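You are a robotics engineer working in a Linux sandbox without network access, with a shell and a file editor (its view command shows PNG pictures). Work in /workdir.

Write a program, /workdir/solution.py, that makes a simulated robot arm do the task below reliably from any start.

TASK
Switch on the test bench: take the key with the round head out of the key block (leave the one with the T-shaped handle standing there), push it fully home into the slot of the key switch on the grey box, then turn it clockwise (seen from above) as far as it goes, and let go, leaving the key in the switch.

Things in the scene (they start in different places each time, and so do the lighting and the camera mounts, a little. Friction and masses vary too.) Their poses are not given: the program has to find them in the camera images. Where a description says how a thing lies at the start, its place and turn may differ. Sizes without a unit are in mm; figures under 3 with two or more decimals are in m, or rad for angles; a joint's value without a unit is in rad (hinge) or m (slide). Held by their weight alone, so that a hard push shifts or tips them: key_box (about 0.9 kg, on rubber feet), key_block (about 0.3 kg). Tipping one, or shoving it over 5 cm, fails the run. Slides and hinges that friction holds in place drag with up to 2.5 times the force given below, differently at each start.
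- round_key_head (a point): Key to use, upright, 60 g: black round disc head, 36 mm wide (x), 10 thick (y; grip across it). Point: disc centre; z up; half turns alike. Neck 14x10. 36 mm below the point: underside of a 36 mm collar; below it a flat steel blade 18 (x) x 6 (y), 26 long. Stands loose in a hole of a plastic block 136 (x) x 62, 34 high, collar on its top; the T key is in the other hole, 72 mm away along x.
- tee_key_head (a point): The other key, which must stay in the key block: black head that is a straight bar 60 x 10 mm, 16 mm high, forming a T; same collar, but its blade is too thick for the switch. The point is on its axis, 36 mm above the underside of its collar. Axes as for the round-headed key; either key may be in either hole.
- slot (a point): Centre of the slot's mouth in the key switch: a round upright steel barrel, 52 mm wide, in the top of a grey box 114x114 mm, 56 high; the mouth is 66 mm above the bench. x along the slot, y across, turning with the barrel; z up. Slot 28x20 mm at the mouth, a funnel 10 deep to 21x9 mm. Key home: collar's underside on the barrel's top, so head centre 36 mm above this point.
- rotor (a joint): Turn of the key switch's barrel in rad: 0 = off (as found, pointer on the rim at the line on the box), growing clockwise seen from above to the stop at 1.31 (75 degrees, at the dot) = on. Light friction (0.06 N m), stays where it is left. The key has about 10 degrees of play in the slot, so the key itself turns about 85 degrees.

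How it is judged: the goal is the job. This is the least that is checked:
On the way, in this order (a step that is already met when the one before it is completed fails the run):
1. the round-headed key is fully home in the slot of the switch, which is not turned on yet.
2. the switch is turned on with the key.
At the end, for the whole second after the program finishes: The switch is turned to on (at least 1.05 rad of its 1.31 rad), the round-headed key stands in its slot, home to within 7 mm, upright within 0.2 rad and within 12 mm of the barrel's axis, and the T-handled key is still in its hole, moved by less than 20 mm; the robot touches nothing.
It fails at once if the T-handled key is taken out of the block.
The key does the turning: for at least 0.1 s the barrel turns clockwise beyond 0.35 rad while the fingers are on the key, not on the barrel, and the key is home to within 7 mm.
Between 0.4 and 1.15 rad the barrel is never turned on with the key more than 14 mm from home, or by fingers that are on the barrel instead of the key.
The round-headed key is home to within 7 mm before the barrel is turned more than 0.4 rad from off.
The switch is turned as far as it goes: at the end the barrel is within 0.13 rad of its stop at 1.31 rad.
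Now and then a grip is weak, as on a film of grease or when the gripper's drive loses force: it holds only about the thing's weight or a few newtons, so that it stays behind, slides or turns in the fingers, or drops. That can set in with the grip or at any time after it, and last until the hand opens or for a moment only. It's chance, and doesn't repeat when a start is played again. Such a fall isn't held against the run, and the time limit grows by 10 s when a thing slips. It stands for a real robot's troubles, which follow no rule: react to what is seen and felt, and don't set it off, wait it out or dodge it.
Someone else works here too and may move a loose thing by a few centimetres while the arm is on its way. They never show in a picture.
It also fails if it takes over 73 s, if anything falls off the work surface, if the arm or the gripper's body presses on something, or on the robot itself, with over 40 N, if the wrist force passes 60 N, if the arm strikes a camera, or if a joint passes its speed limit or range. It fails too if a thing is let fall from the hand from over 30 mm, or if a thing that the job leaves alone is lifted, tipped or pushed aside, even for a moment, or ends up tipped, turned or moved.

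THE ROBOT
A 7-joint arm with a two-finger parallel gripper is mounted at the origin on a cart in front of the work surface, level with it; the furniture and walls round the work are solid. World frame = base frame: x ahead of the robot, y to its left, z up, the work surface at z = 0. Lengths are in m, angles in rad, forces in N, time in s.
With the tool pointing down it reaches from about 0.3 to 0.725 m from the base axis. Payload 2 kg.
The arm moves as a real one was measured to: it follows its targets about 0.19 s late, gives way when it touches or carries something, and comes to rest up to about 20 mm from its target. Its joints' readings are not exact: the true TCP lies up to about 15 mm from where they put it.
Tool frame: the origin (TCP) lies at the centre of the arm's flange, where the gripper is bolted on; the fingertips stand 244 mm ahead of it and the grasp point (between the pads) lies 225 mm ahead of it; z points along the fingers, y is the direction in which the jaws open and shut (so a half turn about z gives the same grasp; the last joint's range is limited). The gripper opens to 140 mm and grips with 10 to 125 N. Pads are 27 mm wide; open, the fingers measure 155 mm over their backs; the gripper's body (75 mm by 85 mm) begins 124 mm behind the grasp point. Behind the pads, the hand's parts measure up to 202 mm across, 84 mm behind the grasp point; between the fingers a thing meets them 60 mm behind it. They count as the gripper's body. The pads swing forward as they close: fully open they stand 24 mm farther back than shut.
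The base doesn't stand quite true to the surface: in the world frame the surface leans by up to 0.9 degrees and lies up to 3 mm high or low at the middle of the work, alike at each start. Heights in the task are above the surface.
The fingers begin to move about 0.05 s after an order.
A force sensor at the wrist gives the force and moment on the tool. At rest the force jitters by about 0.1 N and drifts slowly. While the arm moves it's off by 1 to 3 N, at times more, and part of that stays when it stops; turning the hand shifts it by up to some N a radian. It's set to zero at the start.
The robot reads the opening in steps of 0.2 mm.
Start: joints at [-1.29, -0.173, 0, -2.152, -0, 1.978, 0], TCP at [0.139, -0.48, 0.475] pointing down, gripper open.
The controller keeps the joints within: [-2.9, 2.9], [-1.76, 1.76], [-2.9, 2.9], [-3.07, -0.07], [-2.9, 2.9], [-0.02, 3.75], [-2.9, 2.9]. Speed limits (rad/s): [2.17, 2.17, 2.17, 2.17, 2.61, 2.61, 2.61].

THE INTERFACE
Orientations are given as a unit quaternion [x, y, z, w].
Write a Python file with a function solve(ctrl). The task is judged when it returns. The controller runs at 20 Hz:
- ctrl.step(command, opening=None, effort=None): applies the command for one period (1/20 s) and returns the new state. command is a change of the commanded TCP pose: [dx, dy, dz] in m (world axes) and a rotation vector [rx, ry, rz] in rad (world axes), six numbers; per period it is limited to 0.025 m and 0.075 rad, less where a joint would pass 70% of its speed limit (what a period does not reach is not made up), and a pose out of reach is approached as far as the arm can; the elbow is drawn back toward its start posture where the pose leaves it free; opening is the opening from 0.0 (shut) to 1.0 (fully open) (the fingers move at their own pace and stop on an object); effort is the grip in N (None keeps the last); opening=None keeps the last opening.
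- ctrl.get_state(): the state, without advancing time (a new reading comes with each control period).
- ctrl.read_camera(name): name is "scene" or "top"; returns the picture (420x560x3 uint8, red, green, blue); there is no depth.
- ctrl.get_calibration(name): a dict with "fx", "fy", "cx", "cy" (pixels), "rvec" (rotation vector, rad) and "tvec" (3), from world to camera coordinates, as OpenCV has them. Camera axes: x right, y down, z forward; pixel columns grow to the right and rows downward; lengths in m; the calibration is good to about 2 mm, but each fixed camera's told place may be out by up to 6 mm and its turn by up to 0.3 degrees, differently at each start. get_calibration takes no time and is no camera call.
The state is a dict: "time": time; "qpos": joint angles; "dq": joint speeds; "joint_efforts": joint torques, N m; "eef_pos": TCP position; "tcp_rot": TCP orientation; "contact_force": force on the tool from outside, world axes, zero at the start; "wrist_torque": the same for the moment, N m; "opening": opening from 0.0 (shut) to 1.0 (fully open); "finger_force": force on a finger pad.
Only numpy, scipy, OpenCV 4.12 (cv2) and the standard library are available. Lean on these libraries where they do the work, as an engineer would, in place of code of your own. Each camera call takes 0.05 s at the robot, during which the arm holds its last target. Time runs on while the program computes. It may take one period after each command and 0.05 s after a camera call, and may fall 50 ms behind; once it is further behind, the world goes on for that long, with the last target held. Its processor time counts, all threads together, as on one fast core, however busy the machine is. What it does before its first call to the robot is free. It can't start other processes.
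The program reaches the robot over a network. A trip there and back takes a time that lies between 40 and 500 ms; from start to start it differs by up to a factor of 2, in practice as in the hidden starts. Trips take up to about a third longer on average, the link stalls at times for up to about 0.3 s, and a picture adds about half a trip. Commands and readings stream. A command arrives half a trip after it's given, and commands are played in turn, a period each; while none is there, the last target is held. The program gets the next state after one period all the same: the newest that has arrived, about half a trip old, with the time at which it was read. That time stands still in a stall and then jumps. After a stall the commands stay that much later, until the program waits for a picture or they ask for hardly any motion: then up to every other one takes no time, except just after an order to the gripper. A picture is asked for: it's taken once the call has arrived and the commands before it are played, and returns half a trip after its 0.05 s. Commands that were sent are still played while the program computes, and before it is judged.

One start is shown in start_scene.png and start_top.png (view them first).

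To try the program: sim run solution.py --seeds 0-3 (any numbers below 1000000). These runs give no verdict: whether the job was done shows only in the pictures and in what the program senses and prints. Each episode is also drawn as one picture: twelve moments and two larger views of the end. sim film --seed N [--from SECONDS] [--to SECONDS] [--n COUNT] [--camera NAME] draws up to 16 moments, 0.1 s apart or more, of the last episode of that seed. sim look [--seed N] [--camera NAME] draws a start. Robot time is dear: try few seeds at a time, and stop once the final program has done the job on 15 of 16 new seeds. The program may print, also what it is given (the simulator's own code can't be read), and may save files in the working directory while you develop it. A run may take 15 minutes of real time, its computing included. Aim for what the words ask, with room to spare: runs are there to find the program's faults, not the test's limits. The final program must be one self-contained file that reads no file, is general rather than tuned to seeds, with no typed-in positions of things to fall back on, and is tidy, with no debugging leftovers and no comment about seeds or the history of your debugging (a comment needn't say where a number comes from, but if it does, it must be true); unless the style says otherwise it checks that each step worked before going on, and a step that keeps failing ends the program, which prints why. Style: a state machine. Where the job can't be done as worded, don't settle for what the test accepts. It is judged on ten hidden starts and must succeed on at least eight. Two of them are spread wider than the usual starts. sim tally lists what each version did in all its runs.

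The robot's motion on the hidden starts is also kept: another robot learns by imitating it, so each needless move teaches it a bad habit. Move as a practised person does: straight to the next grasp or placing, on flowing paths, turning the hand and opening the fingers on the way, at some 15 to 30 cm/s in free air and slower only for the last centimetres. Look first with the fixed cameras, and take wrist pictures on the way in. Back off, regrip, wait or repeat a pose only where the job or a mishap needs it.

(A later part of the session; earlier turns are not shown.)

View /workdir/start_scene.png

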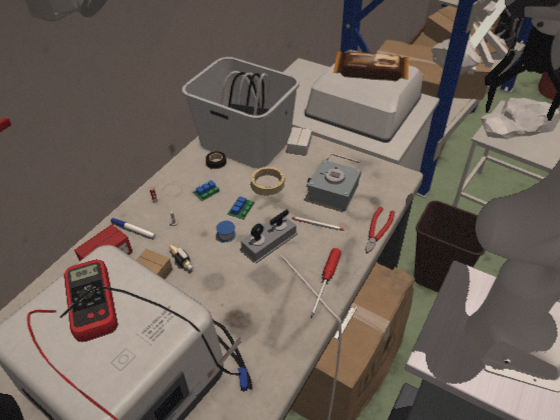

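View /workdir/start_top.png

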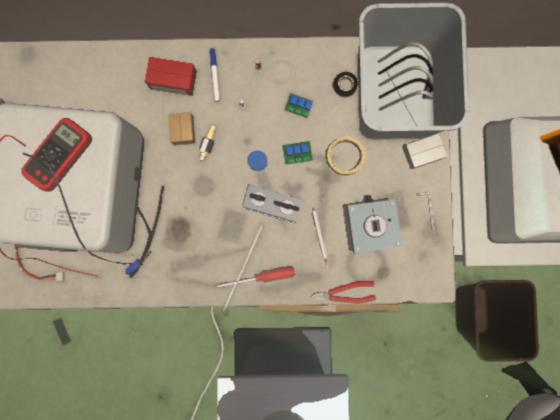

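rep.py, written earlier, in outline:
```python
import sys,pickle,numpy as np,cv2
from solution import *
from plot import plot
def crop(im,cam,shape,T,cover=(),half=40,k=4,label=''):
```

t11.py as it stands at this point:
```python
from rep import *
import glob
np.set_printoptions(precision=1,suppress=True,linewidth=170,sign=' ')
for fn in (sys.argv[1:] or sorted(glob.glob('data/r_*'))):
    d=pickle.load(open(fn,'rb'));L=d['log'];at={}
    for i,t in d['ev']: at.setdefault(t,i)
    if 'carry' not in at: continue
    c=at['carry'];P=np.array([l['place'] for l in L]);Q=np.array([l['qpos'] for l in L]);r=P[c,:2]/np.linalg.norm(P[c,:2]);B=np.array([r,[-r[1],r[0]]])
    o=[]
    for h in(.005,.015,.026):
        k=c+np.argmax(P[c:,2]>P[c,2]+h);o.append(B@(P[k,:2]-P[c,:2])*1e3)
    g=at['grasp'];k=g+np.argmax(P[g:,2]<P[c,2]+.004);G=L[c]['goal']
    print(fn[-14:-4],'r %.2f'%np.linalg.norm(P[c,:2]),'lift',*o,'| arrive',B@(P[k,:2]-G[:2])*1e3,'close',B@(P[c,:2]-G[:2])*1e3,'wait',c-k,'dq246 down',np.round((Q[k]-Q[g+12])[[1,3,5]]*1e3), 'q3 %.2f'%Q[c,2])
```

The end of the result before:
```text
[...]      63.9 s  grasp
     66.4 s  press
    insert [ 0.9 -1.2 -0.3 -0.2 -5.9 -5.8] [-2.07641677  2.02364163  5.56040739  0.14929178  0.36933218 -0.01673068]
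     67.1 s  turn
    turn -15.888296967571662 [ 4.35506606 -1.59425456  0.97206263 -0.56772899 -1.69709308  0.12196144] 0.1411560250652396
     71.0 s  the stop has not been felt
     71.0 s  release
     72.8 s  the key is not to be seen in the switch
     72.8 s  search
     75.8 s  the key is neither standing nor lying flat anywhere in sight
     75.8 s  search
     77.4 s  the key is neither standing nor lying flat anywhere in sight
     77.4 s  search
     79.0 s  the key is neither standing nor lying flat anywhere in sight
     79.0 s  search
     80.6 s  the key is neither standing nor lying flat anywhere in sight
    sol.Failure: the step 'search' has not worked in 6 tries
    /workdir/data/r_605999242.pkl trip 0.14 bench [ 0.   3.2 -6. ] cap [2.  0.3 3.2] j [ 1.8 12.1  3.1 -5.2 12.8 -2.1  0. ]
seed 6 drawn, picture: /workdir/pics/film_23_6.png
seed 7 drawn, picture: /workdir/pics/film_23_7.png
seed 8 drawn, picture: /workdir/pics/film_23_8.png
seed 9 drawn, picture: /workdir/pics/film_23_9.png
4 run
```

```bash
cd /workdir; cat > t15.py <<'E'
from rep import *
fn=sys.argv[1];d=pickle.load(open(fn,'rb'));ims=[]
for i in map(int,sys.argv[2:]):
    F=[f for f in d['fits'] if f['pic']==i]
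    print(i,d['pics'][i]['name'],round(d['pics'][i]['state']['time'],1),[(len(f['shape']),round(f['score'],2)) for f in F])
    for f in F[-4:]: ims.append(crop(d['pics'][i]['image'],Camera(**f['cam']),f['shape'],f['T'],f['cover'],half=45,k=4,label='%d %.2f'%(i,f['score'])))
print([(i,round(p['state']['time'],1)) for i,p in enumerate(d['pics'])])
sheet(ims,5)
E
python3 t15.py data/r_471830236.pkl 6 7 8 9 10 11; cp pics/a.png pics/b.png; python3 t15.py data/r_605999242.pkl $(seq 14 29)
```

View /workdir/pics/b.png

View /workdir/pics/a.png

View /workdir/pics/film_23_9.png

View /workdir/pics/film_23_7.png

```text
6 top 16.7 [(1, 0.86)]
7 scene 17.0 [(1, 0.92), (5, 0.72)]
8 top 28.9 [(5, 0.89), (4, 0.68)]
9 scene 29.2 [(5, 0.9)]
10 top 37.8 [(8, 0.7), (10, 0.24)]
11 scene 38.0 []
[(0, 0.2), (1, 0.5), (2, 4.7), (3, 5.0), (4, 12.4), (5, 12.7), (6, 16.7), (7, 17.0), (8, 28.9), (9, 29.2), (10, 37.8), (11, 38.0), (12, 38.6), (13, 38.9), (14, 39.5), (15, 39.8), (16, 40.4), (17, 40.7), (18, 41.3), (19, 41.6), (20, 42.3), (21, 42.5)]
14 top 39.8 [(5, 0.88), (4, 0.65)]
15 scene 40.1 [(5, 0.88)]
16 top 48.3 [(8, 0.78), (10, 0.4)]
17 scene 48.5 []
18 top 52.4 [(8, 0.67), (10, 0.65)]
19 scene 52.6 []
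20 top 59.2 [(5, 0.0)]
21 scene 59.5 [(5, 0.88), (11, 0.46), (3, 0.63)]
22 top 62.0 [(1, 0.9)]
23 scene 62.3 [(1, 0.01), (5, 0.7)]
24 top 63.6 [(1, 0.9)]
25 scene 63.9 [(1, 0.0), (5, 0.85), (11, 0.54), (3, 0.73)]
26 scene 72.8 [(11, 0.23), (3, 0.06)]
27 top 75.5 [(10, 0.21), (4, 0.59)]
28 scene 75.8 [(3, 0.06), (3, 0.02)]
29 top 77.1 [(10, 0.22), (4, 0.59)]
[(0, 0.2), (1, 0.5), (2, 4.7), (3, 4.9), (4, 12.3), (5, 12.6), (6, 16.3), (7, 16.6), (8, 26.6), (9, 26.9), (10, 31.8), (11, 32.0), (12, 35.5), (13, 35.8), (14, 39.8), (15, 40.1), (16, 48.3), (17, 48.5), (18, 52.4), (19, 52.6), (20, 59.2), (21, 59.5), (22, 62.0), (23, 62.3), (24, 63.6), (25, 63.9), (26, 72.8), (27, 75.5), (28, 75.8), (29, 77.1), (30, 77.4), (31, 78.7), (32, 79.0), (33, 80.3), (34, 80.6)]
```

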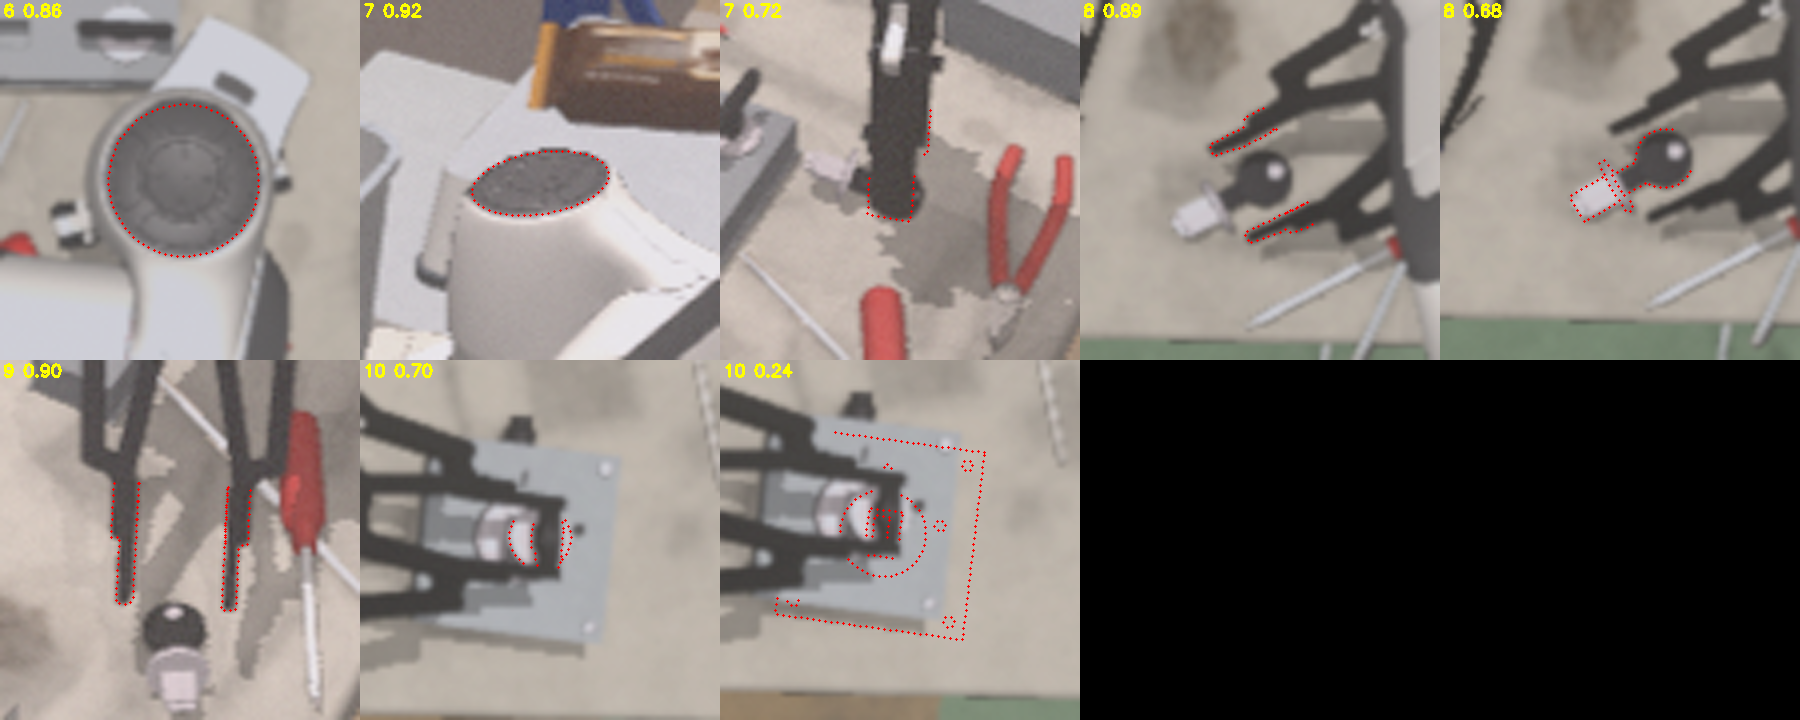

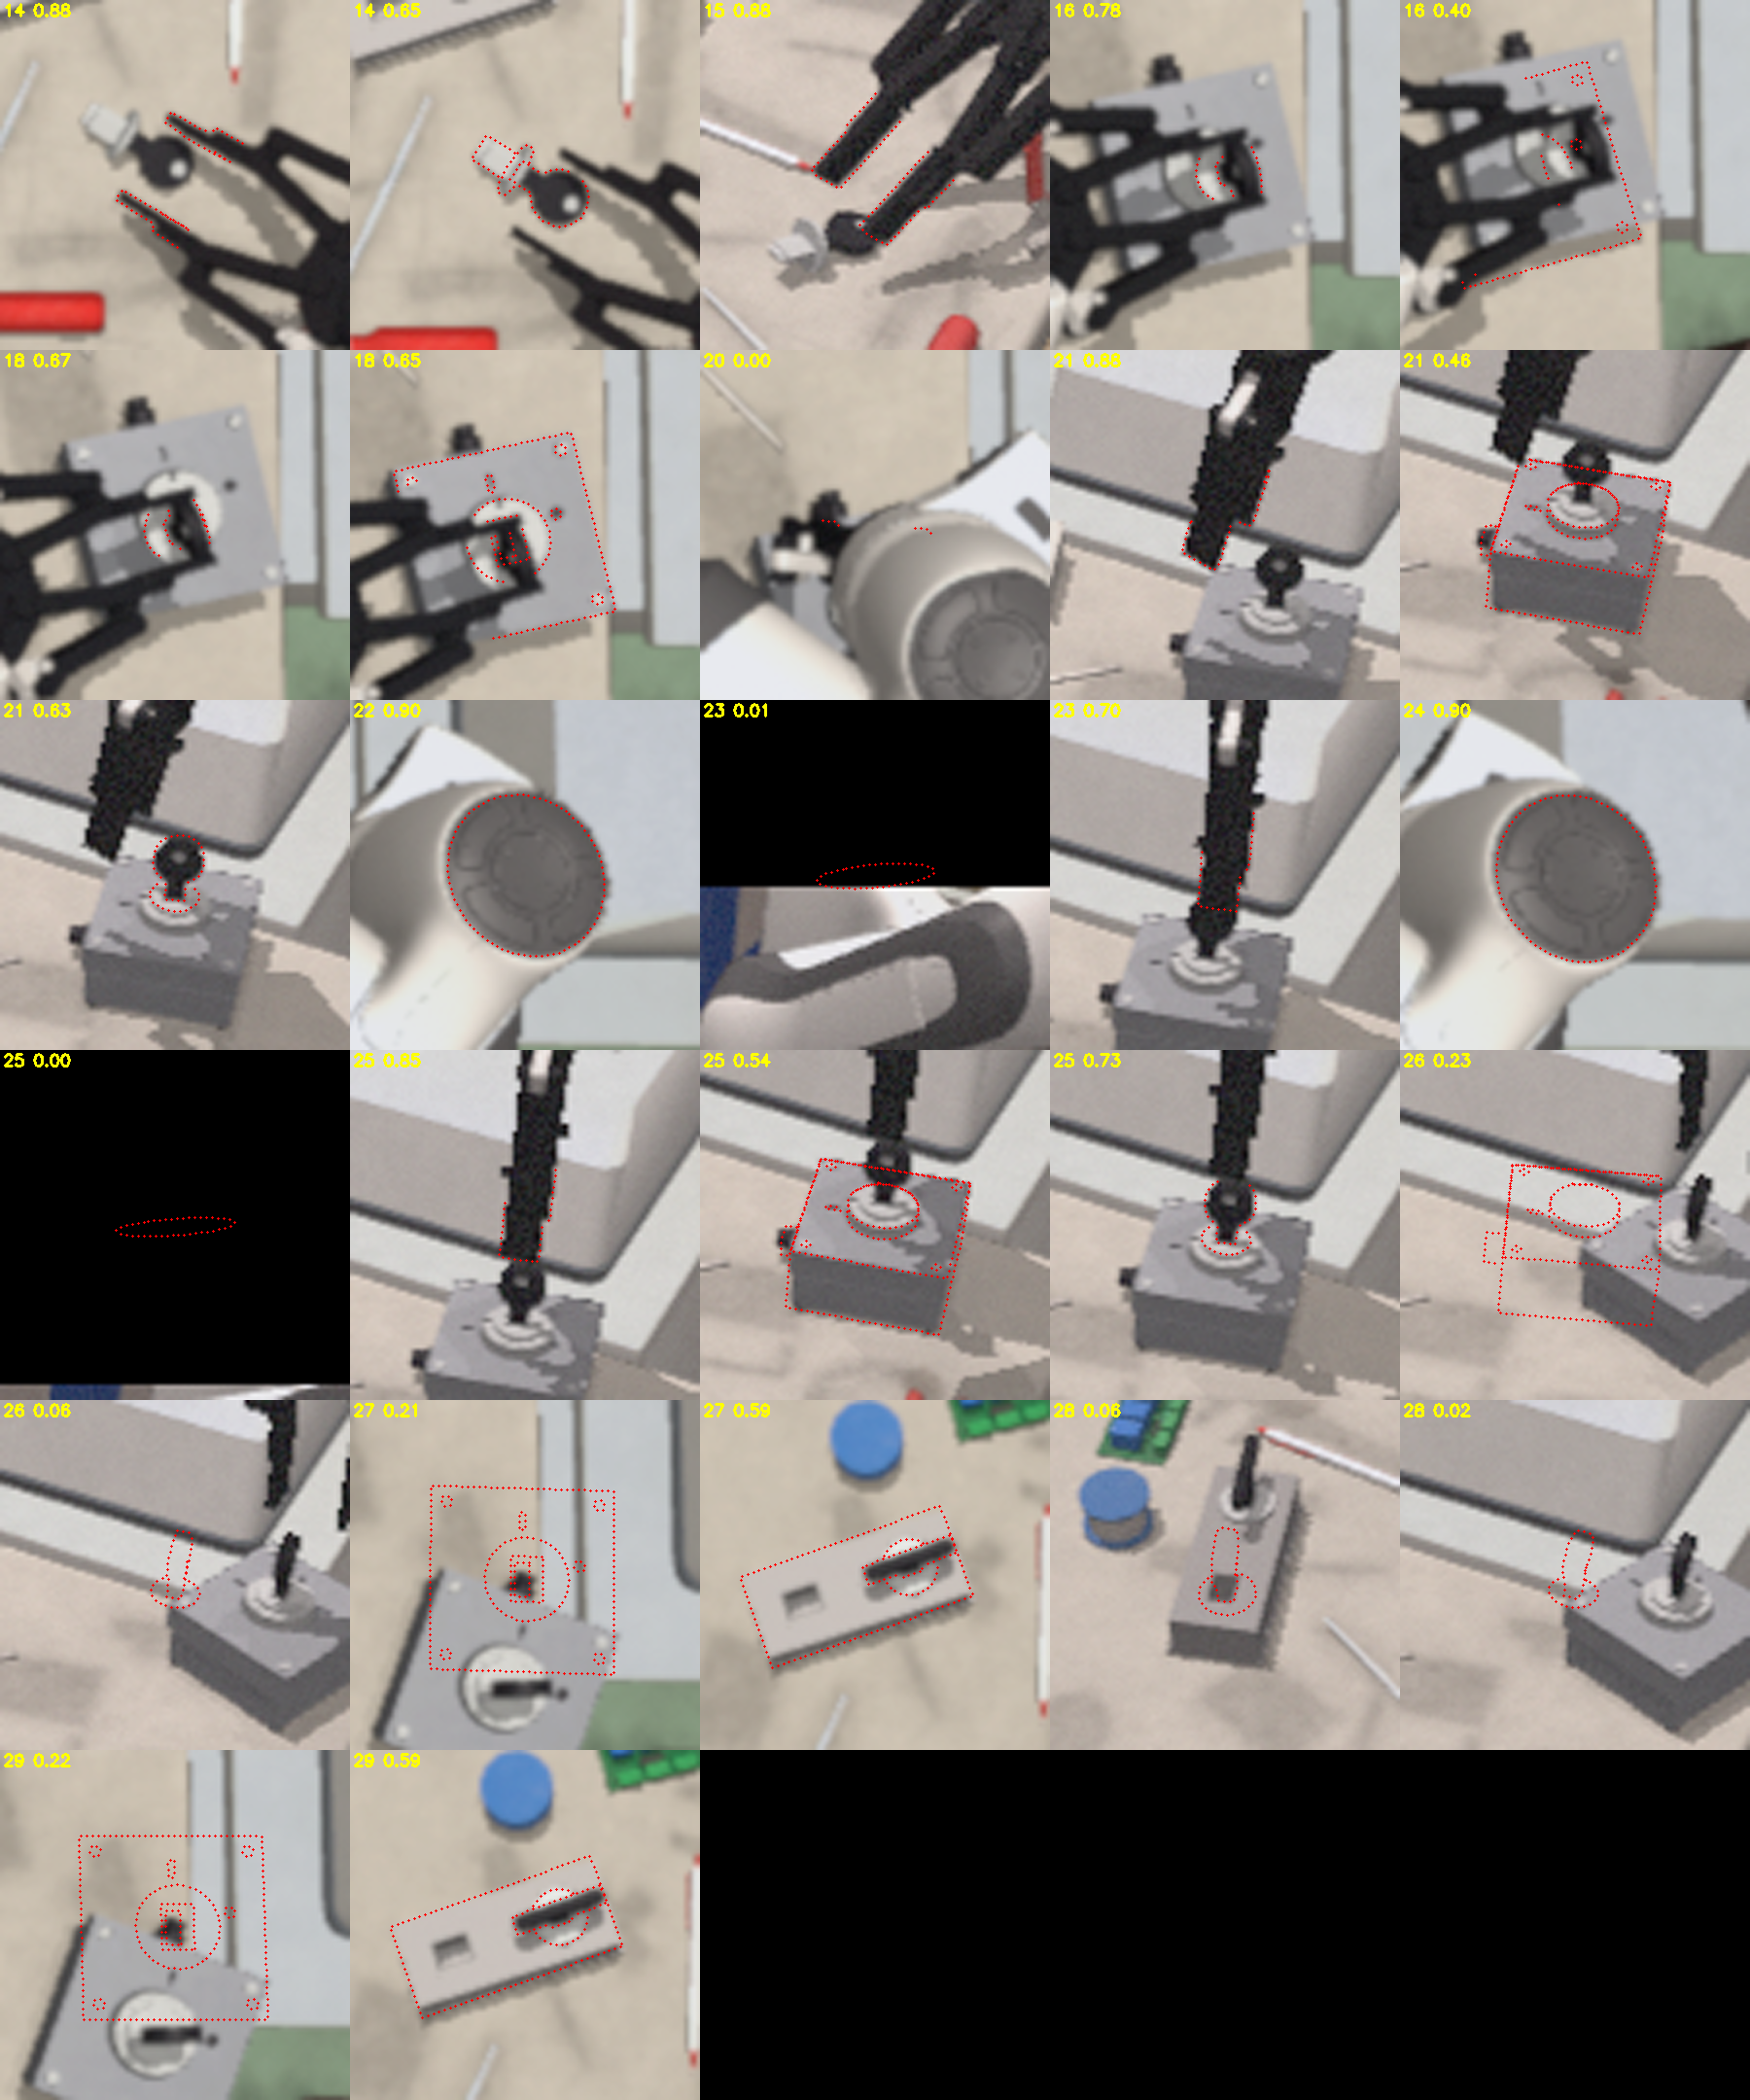

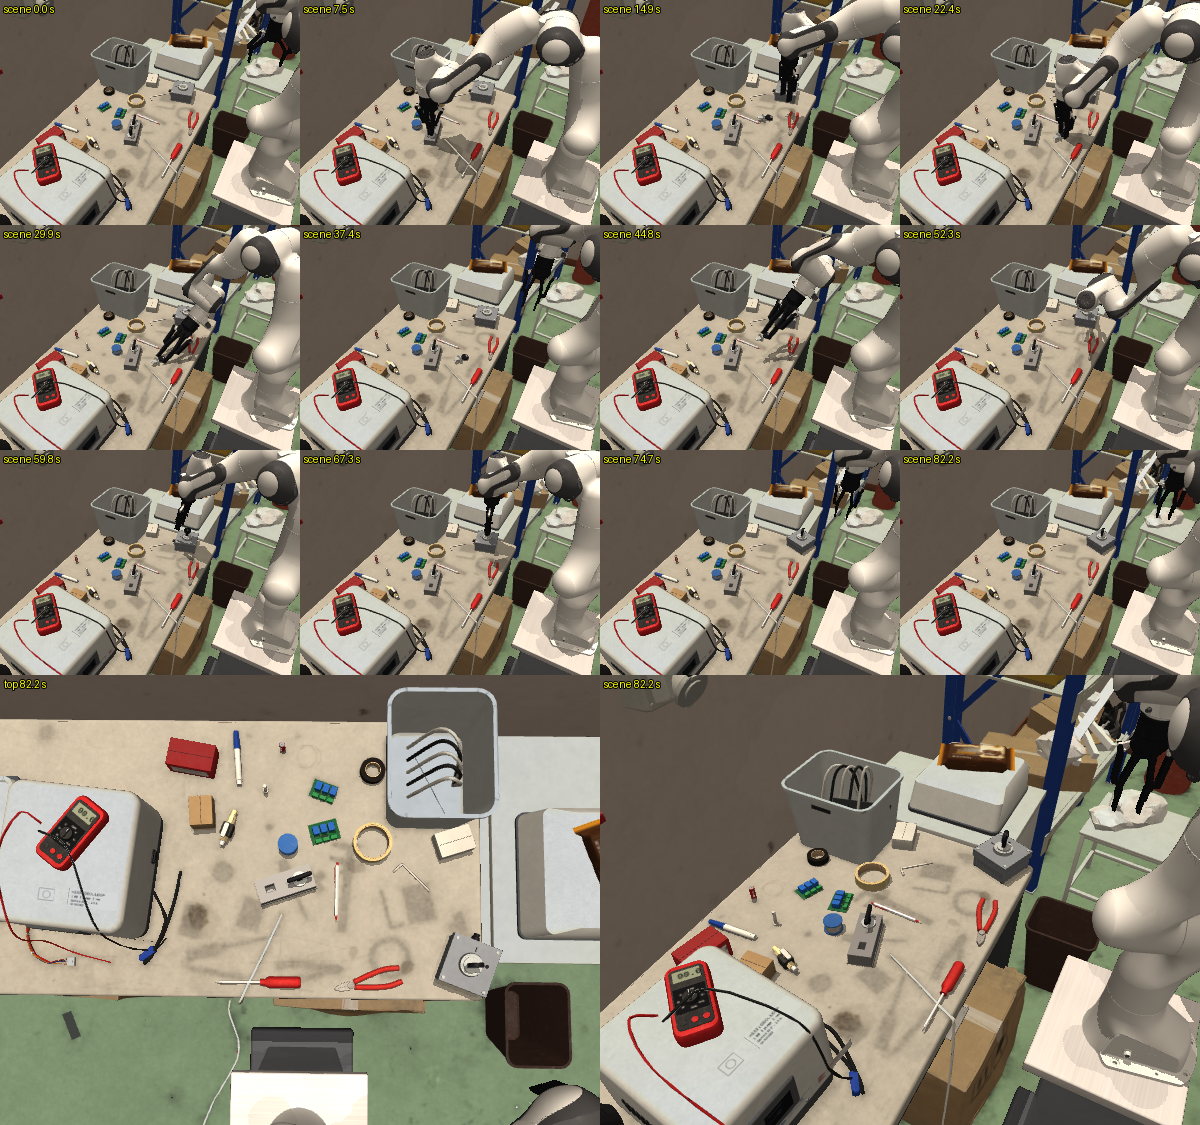

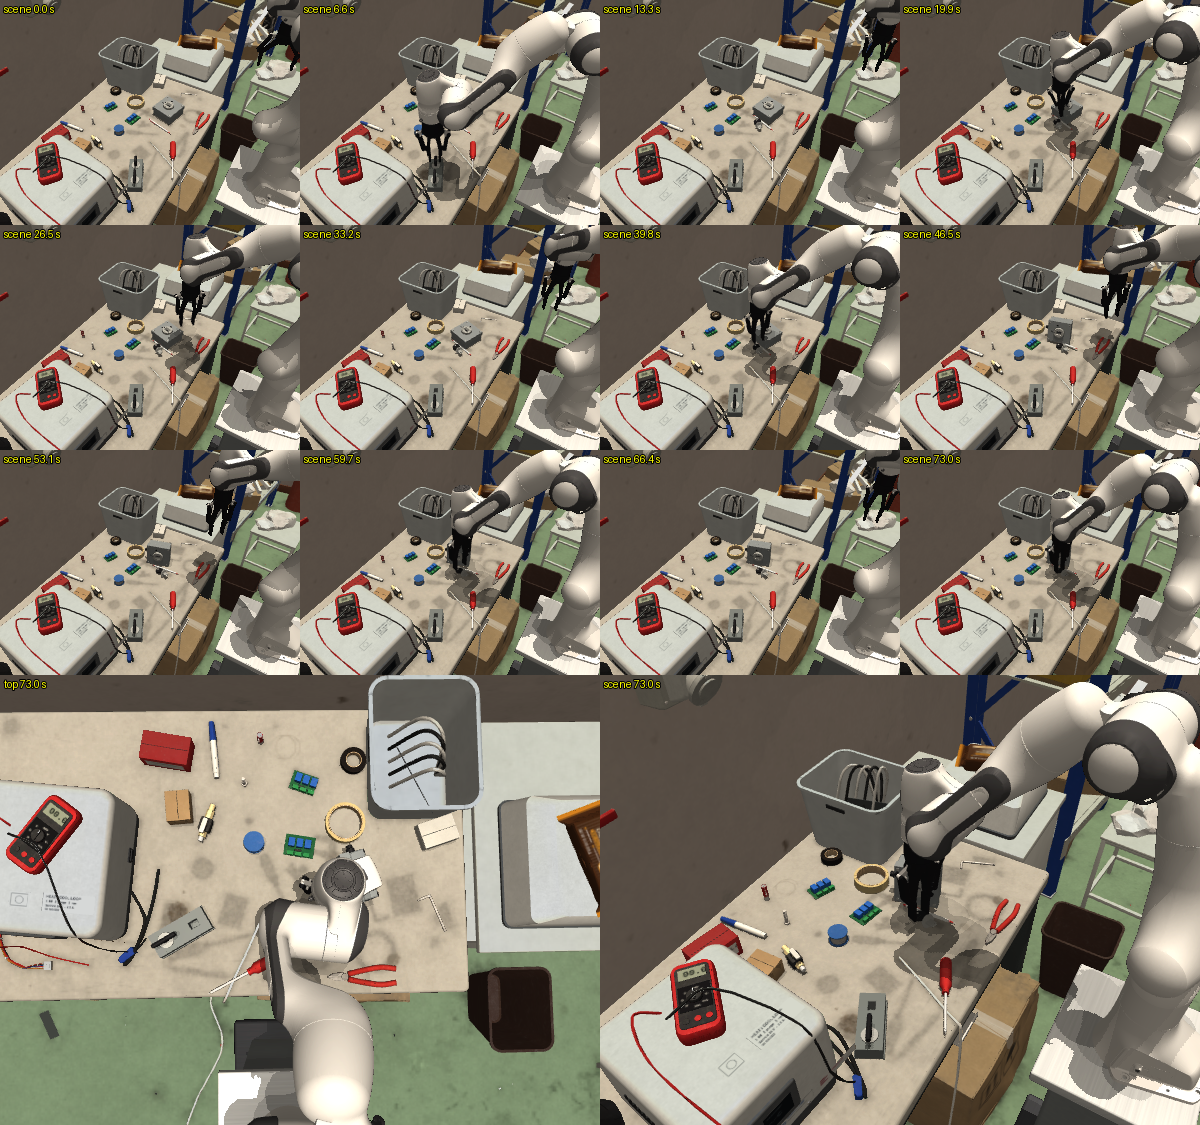

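```bash
cd /workdir; python3 - <<'E'
from rep import *
np.set_printoptions(precision=2,suppress=True,linewidth=170)
d=pickle.load(open('data/r_605999242.pkl','rb'));L=d['log']
i=[i for i,t in d['ev'] if t=='approach'][1]
for l in L[i:i+70:5]: print(l['qpos'],l['dq'][[0,2,4,6]],l['goal'][3:],l['place'][3:])
ims=[]
for f in d['fits']:
    if f['pic']<4 and len(f['shape'])in(len(BLOCK),3): ims.append(crop(d['pics'][f['pic']]['image'],Camera(**f['cam']),f['shape'],f['T'],f['cover'],half=36,k=7,label='%d %.2f %.1f'%(f['pic'],f['score'],yaw_of(f['T'])/DEG)))
sheet(ims,3)
E
python3 t11.py data/r_471830236.pkl data/r_483042150.pkl data/r_605999242.pkl
```

View /workdir/pics/a.png

```text
[-0.36  0.11  0.04 -2.48 -1.69  2.35  2.48] [ 0.01 -0.04 -0.05  0.09] [-1.35 -0.94 -0.  ] [-1.35 -0.96  0.01]
[-0.36  0.14  0.03 -2.47 -1.7   2.35  2.5 ] [ 0.02 -0.02 -0.01 -0.  ] [-1.35 -0.94 -0.  ] [-1.35 -0.96 -0.  ]
[-0.36  0.14  0.02 -2.47 -1.69  2.37  2.49] [-0.   -0.03  0.13 -0.14] [-1.35 -0.94 -0.  ] [-1.36 -0.95  0.  ]
[-0.36  0.1   0.01 -2.47 -1.63  2.39  2.41] [-0.   -0.    0.32 -0.42] [-1.32 -0.92 -0.  ] [-1.35 -0.92 -0.01]
[-0.36  0.02  0.01 -2.47 -1.56  2.41  2.3 ] [ 0.   -0.09 -0.02 -0.39] [-1.16 -0.82 -0.  ] [-1.34 -0.92 -0.  ]
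[-0.38 -0.07 -0.05 -2.5  -1.57  2.57  2.16] [-0.25 -0.37 -0.11 -0.84] [-0.94 -0.7  -0.  ] [-1.24 -0.86  0.02]
[-0.45 -0.13 -0.16 -2.53 -1.54  2.85  1.85] [-0.26 -0.44  0.7  -1.71] [-0.73 -0.57 -0.  ] [-1.06 -0.74  0.02]
[-0.46 -0.13 -0.24 -2.56 -1.23  3.    1.38] [ 0.16 -0.26  1.47 -1.85] [-0.52 -0.44 -0.  ] [-0.93 -0.65  0.03]
[-0.36 -0.13 -0.34 -2.58 -0.86  3.02  0.93] [ 0.64 -0.54  1.55 -1.83] [-0.31 -0.32 -0.  ] [-0.83 -0.6   0.02]
[-0.32 -0.13 -0.37 -2.58 -0.77  3.02  0.83] [ 0.71 -0.6   1.54 -1.83] [-0.09 -0.19 -0.  ] [-0.8  -0.58  0.02]
[-0.07 -0.13 -0.58 -2.55 -0.34  2.96  0.27] [ 0.21 -0.14  0.44 -0.67] [ 0.12 -0.07 -0.  ] [-0.62 -0.51 -0.01]
[ 0.02 -0.12 -0.64 -2.48 -0.11  2.81 -0.07] [ 0.2  -0.09  0.91 -1.53] [ 0.22 -0.   -0.  ] [-0.46 -0.41 -0.04]
[ 0.03 -0.04 -0.63 -2.33  0.03  2.63 -0.39] [ 0.    0.11  0.23 -0.88] [ 0.23 -0.    0.  ] [-0.23 -0.3  -0.07]
[-0.08  0.06 -0.49 -2.22  0.06  2.52 -0.55] [ 0.  0. -0.  0.] [-0.05 -0.2  -0.1 ] [-0.05 -0.21 -0.1 ]
_471830236 r 0.56 lift [ 1.1 -0.9] [ 2.7 -1.2] [ 3.3 -1.1] | arrive [-1.1  0.2] close [-0.3  0.4] wait 12 dq246 down [ 68. -56. 130.] q3 0.25
_483042150 r 0.52 lift [-0.2 -1.2] [ 1.3 -1.5] [ 2.  -1.6] | arrive [-0.2 -0. ] close [ 0.2  0.7] wait 12 dq246 down [ 95. -52. 151.] q3 0.30
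_605999242 r 0.58 lift [-0.  -0.5] [ 1.5 -0.7] [ 2.6 -0.7] | arrive [-0.6 -0.7] close [ 0.1  0.1] wait 12 dq246 down [ 69. -47. 123.] q3 0.23
```

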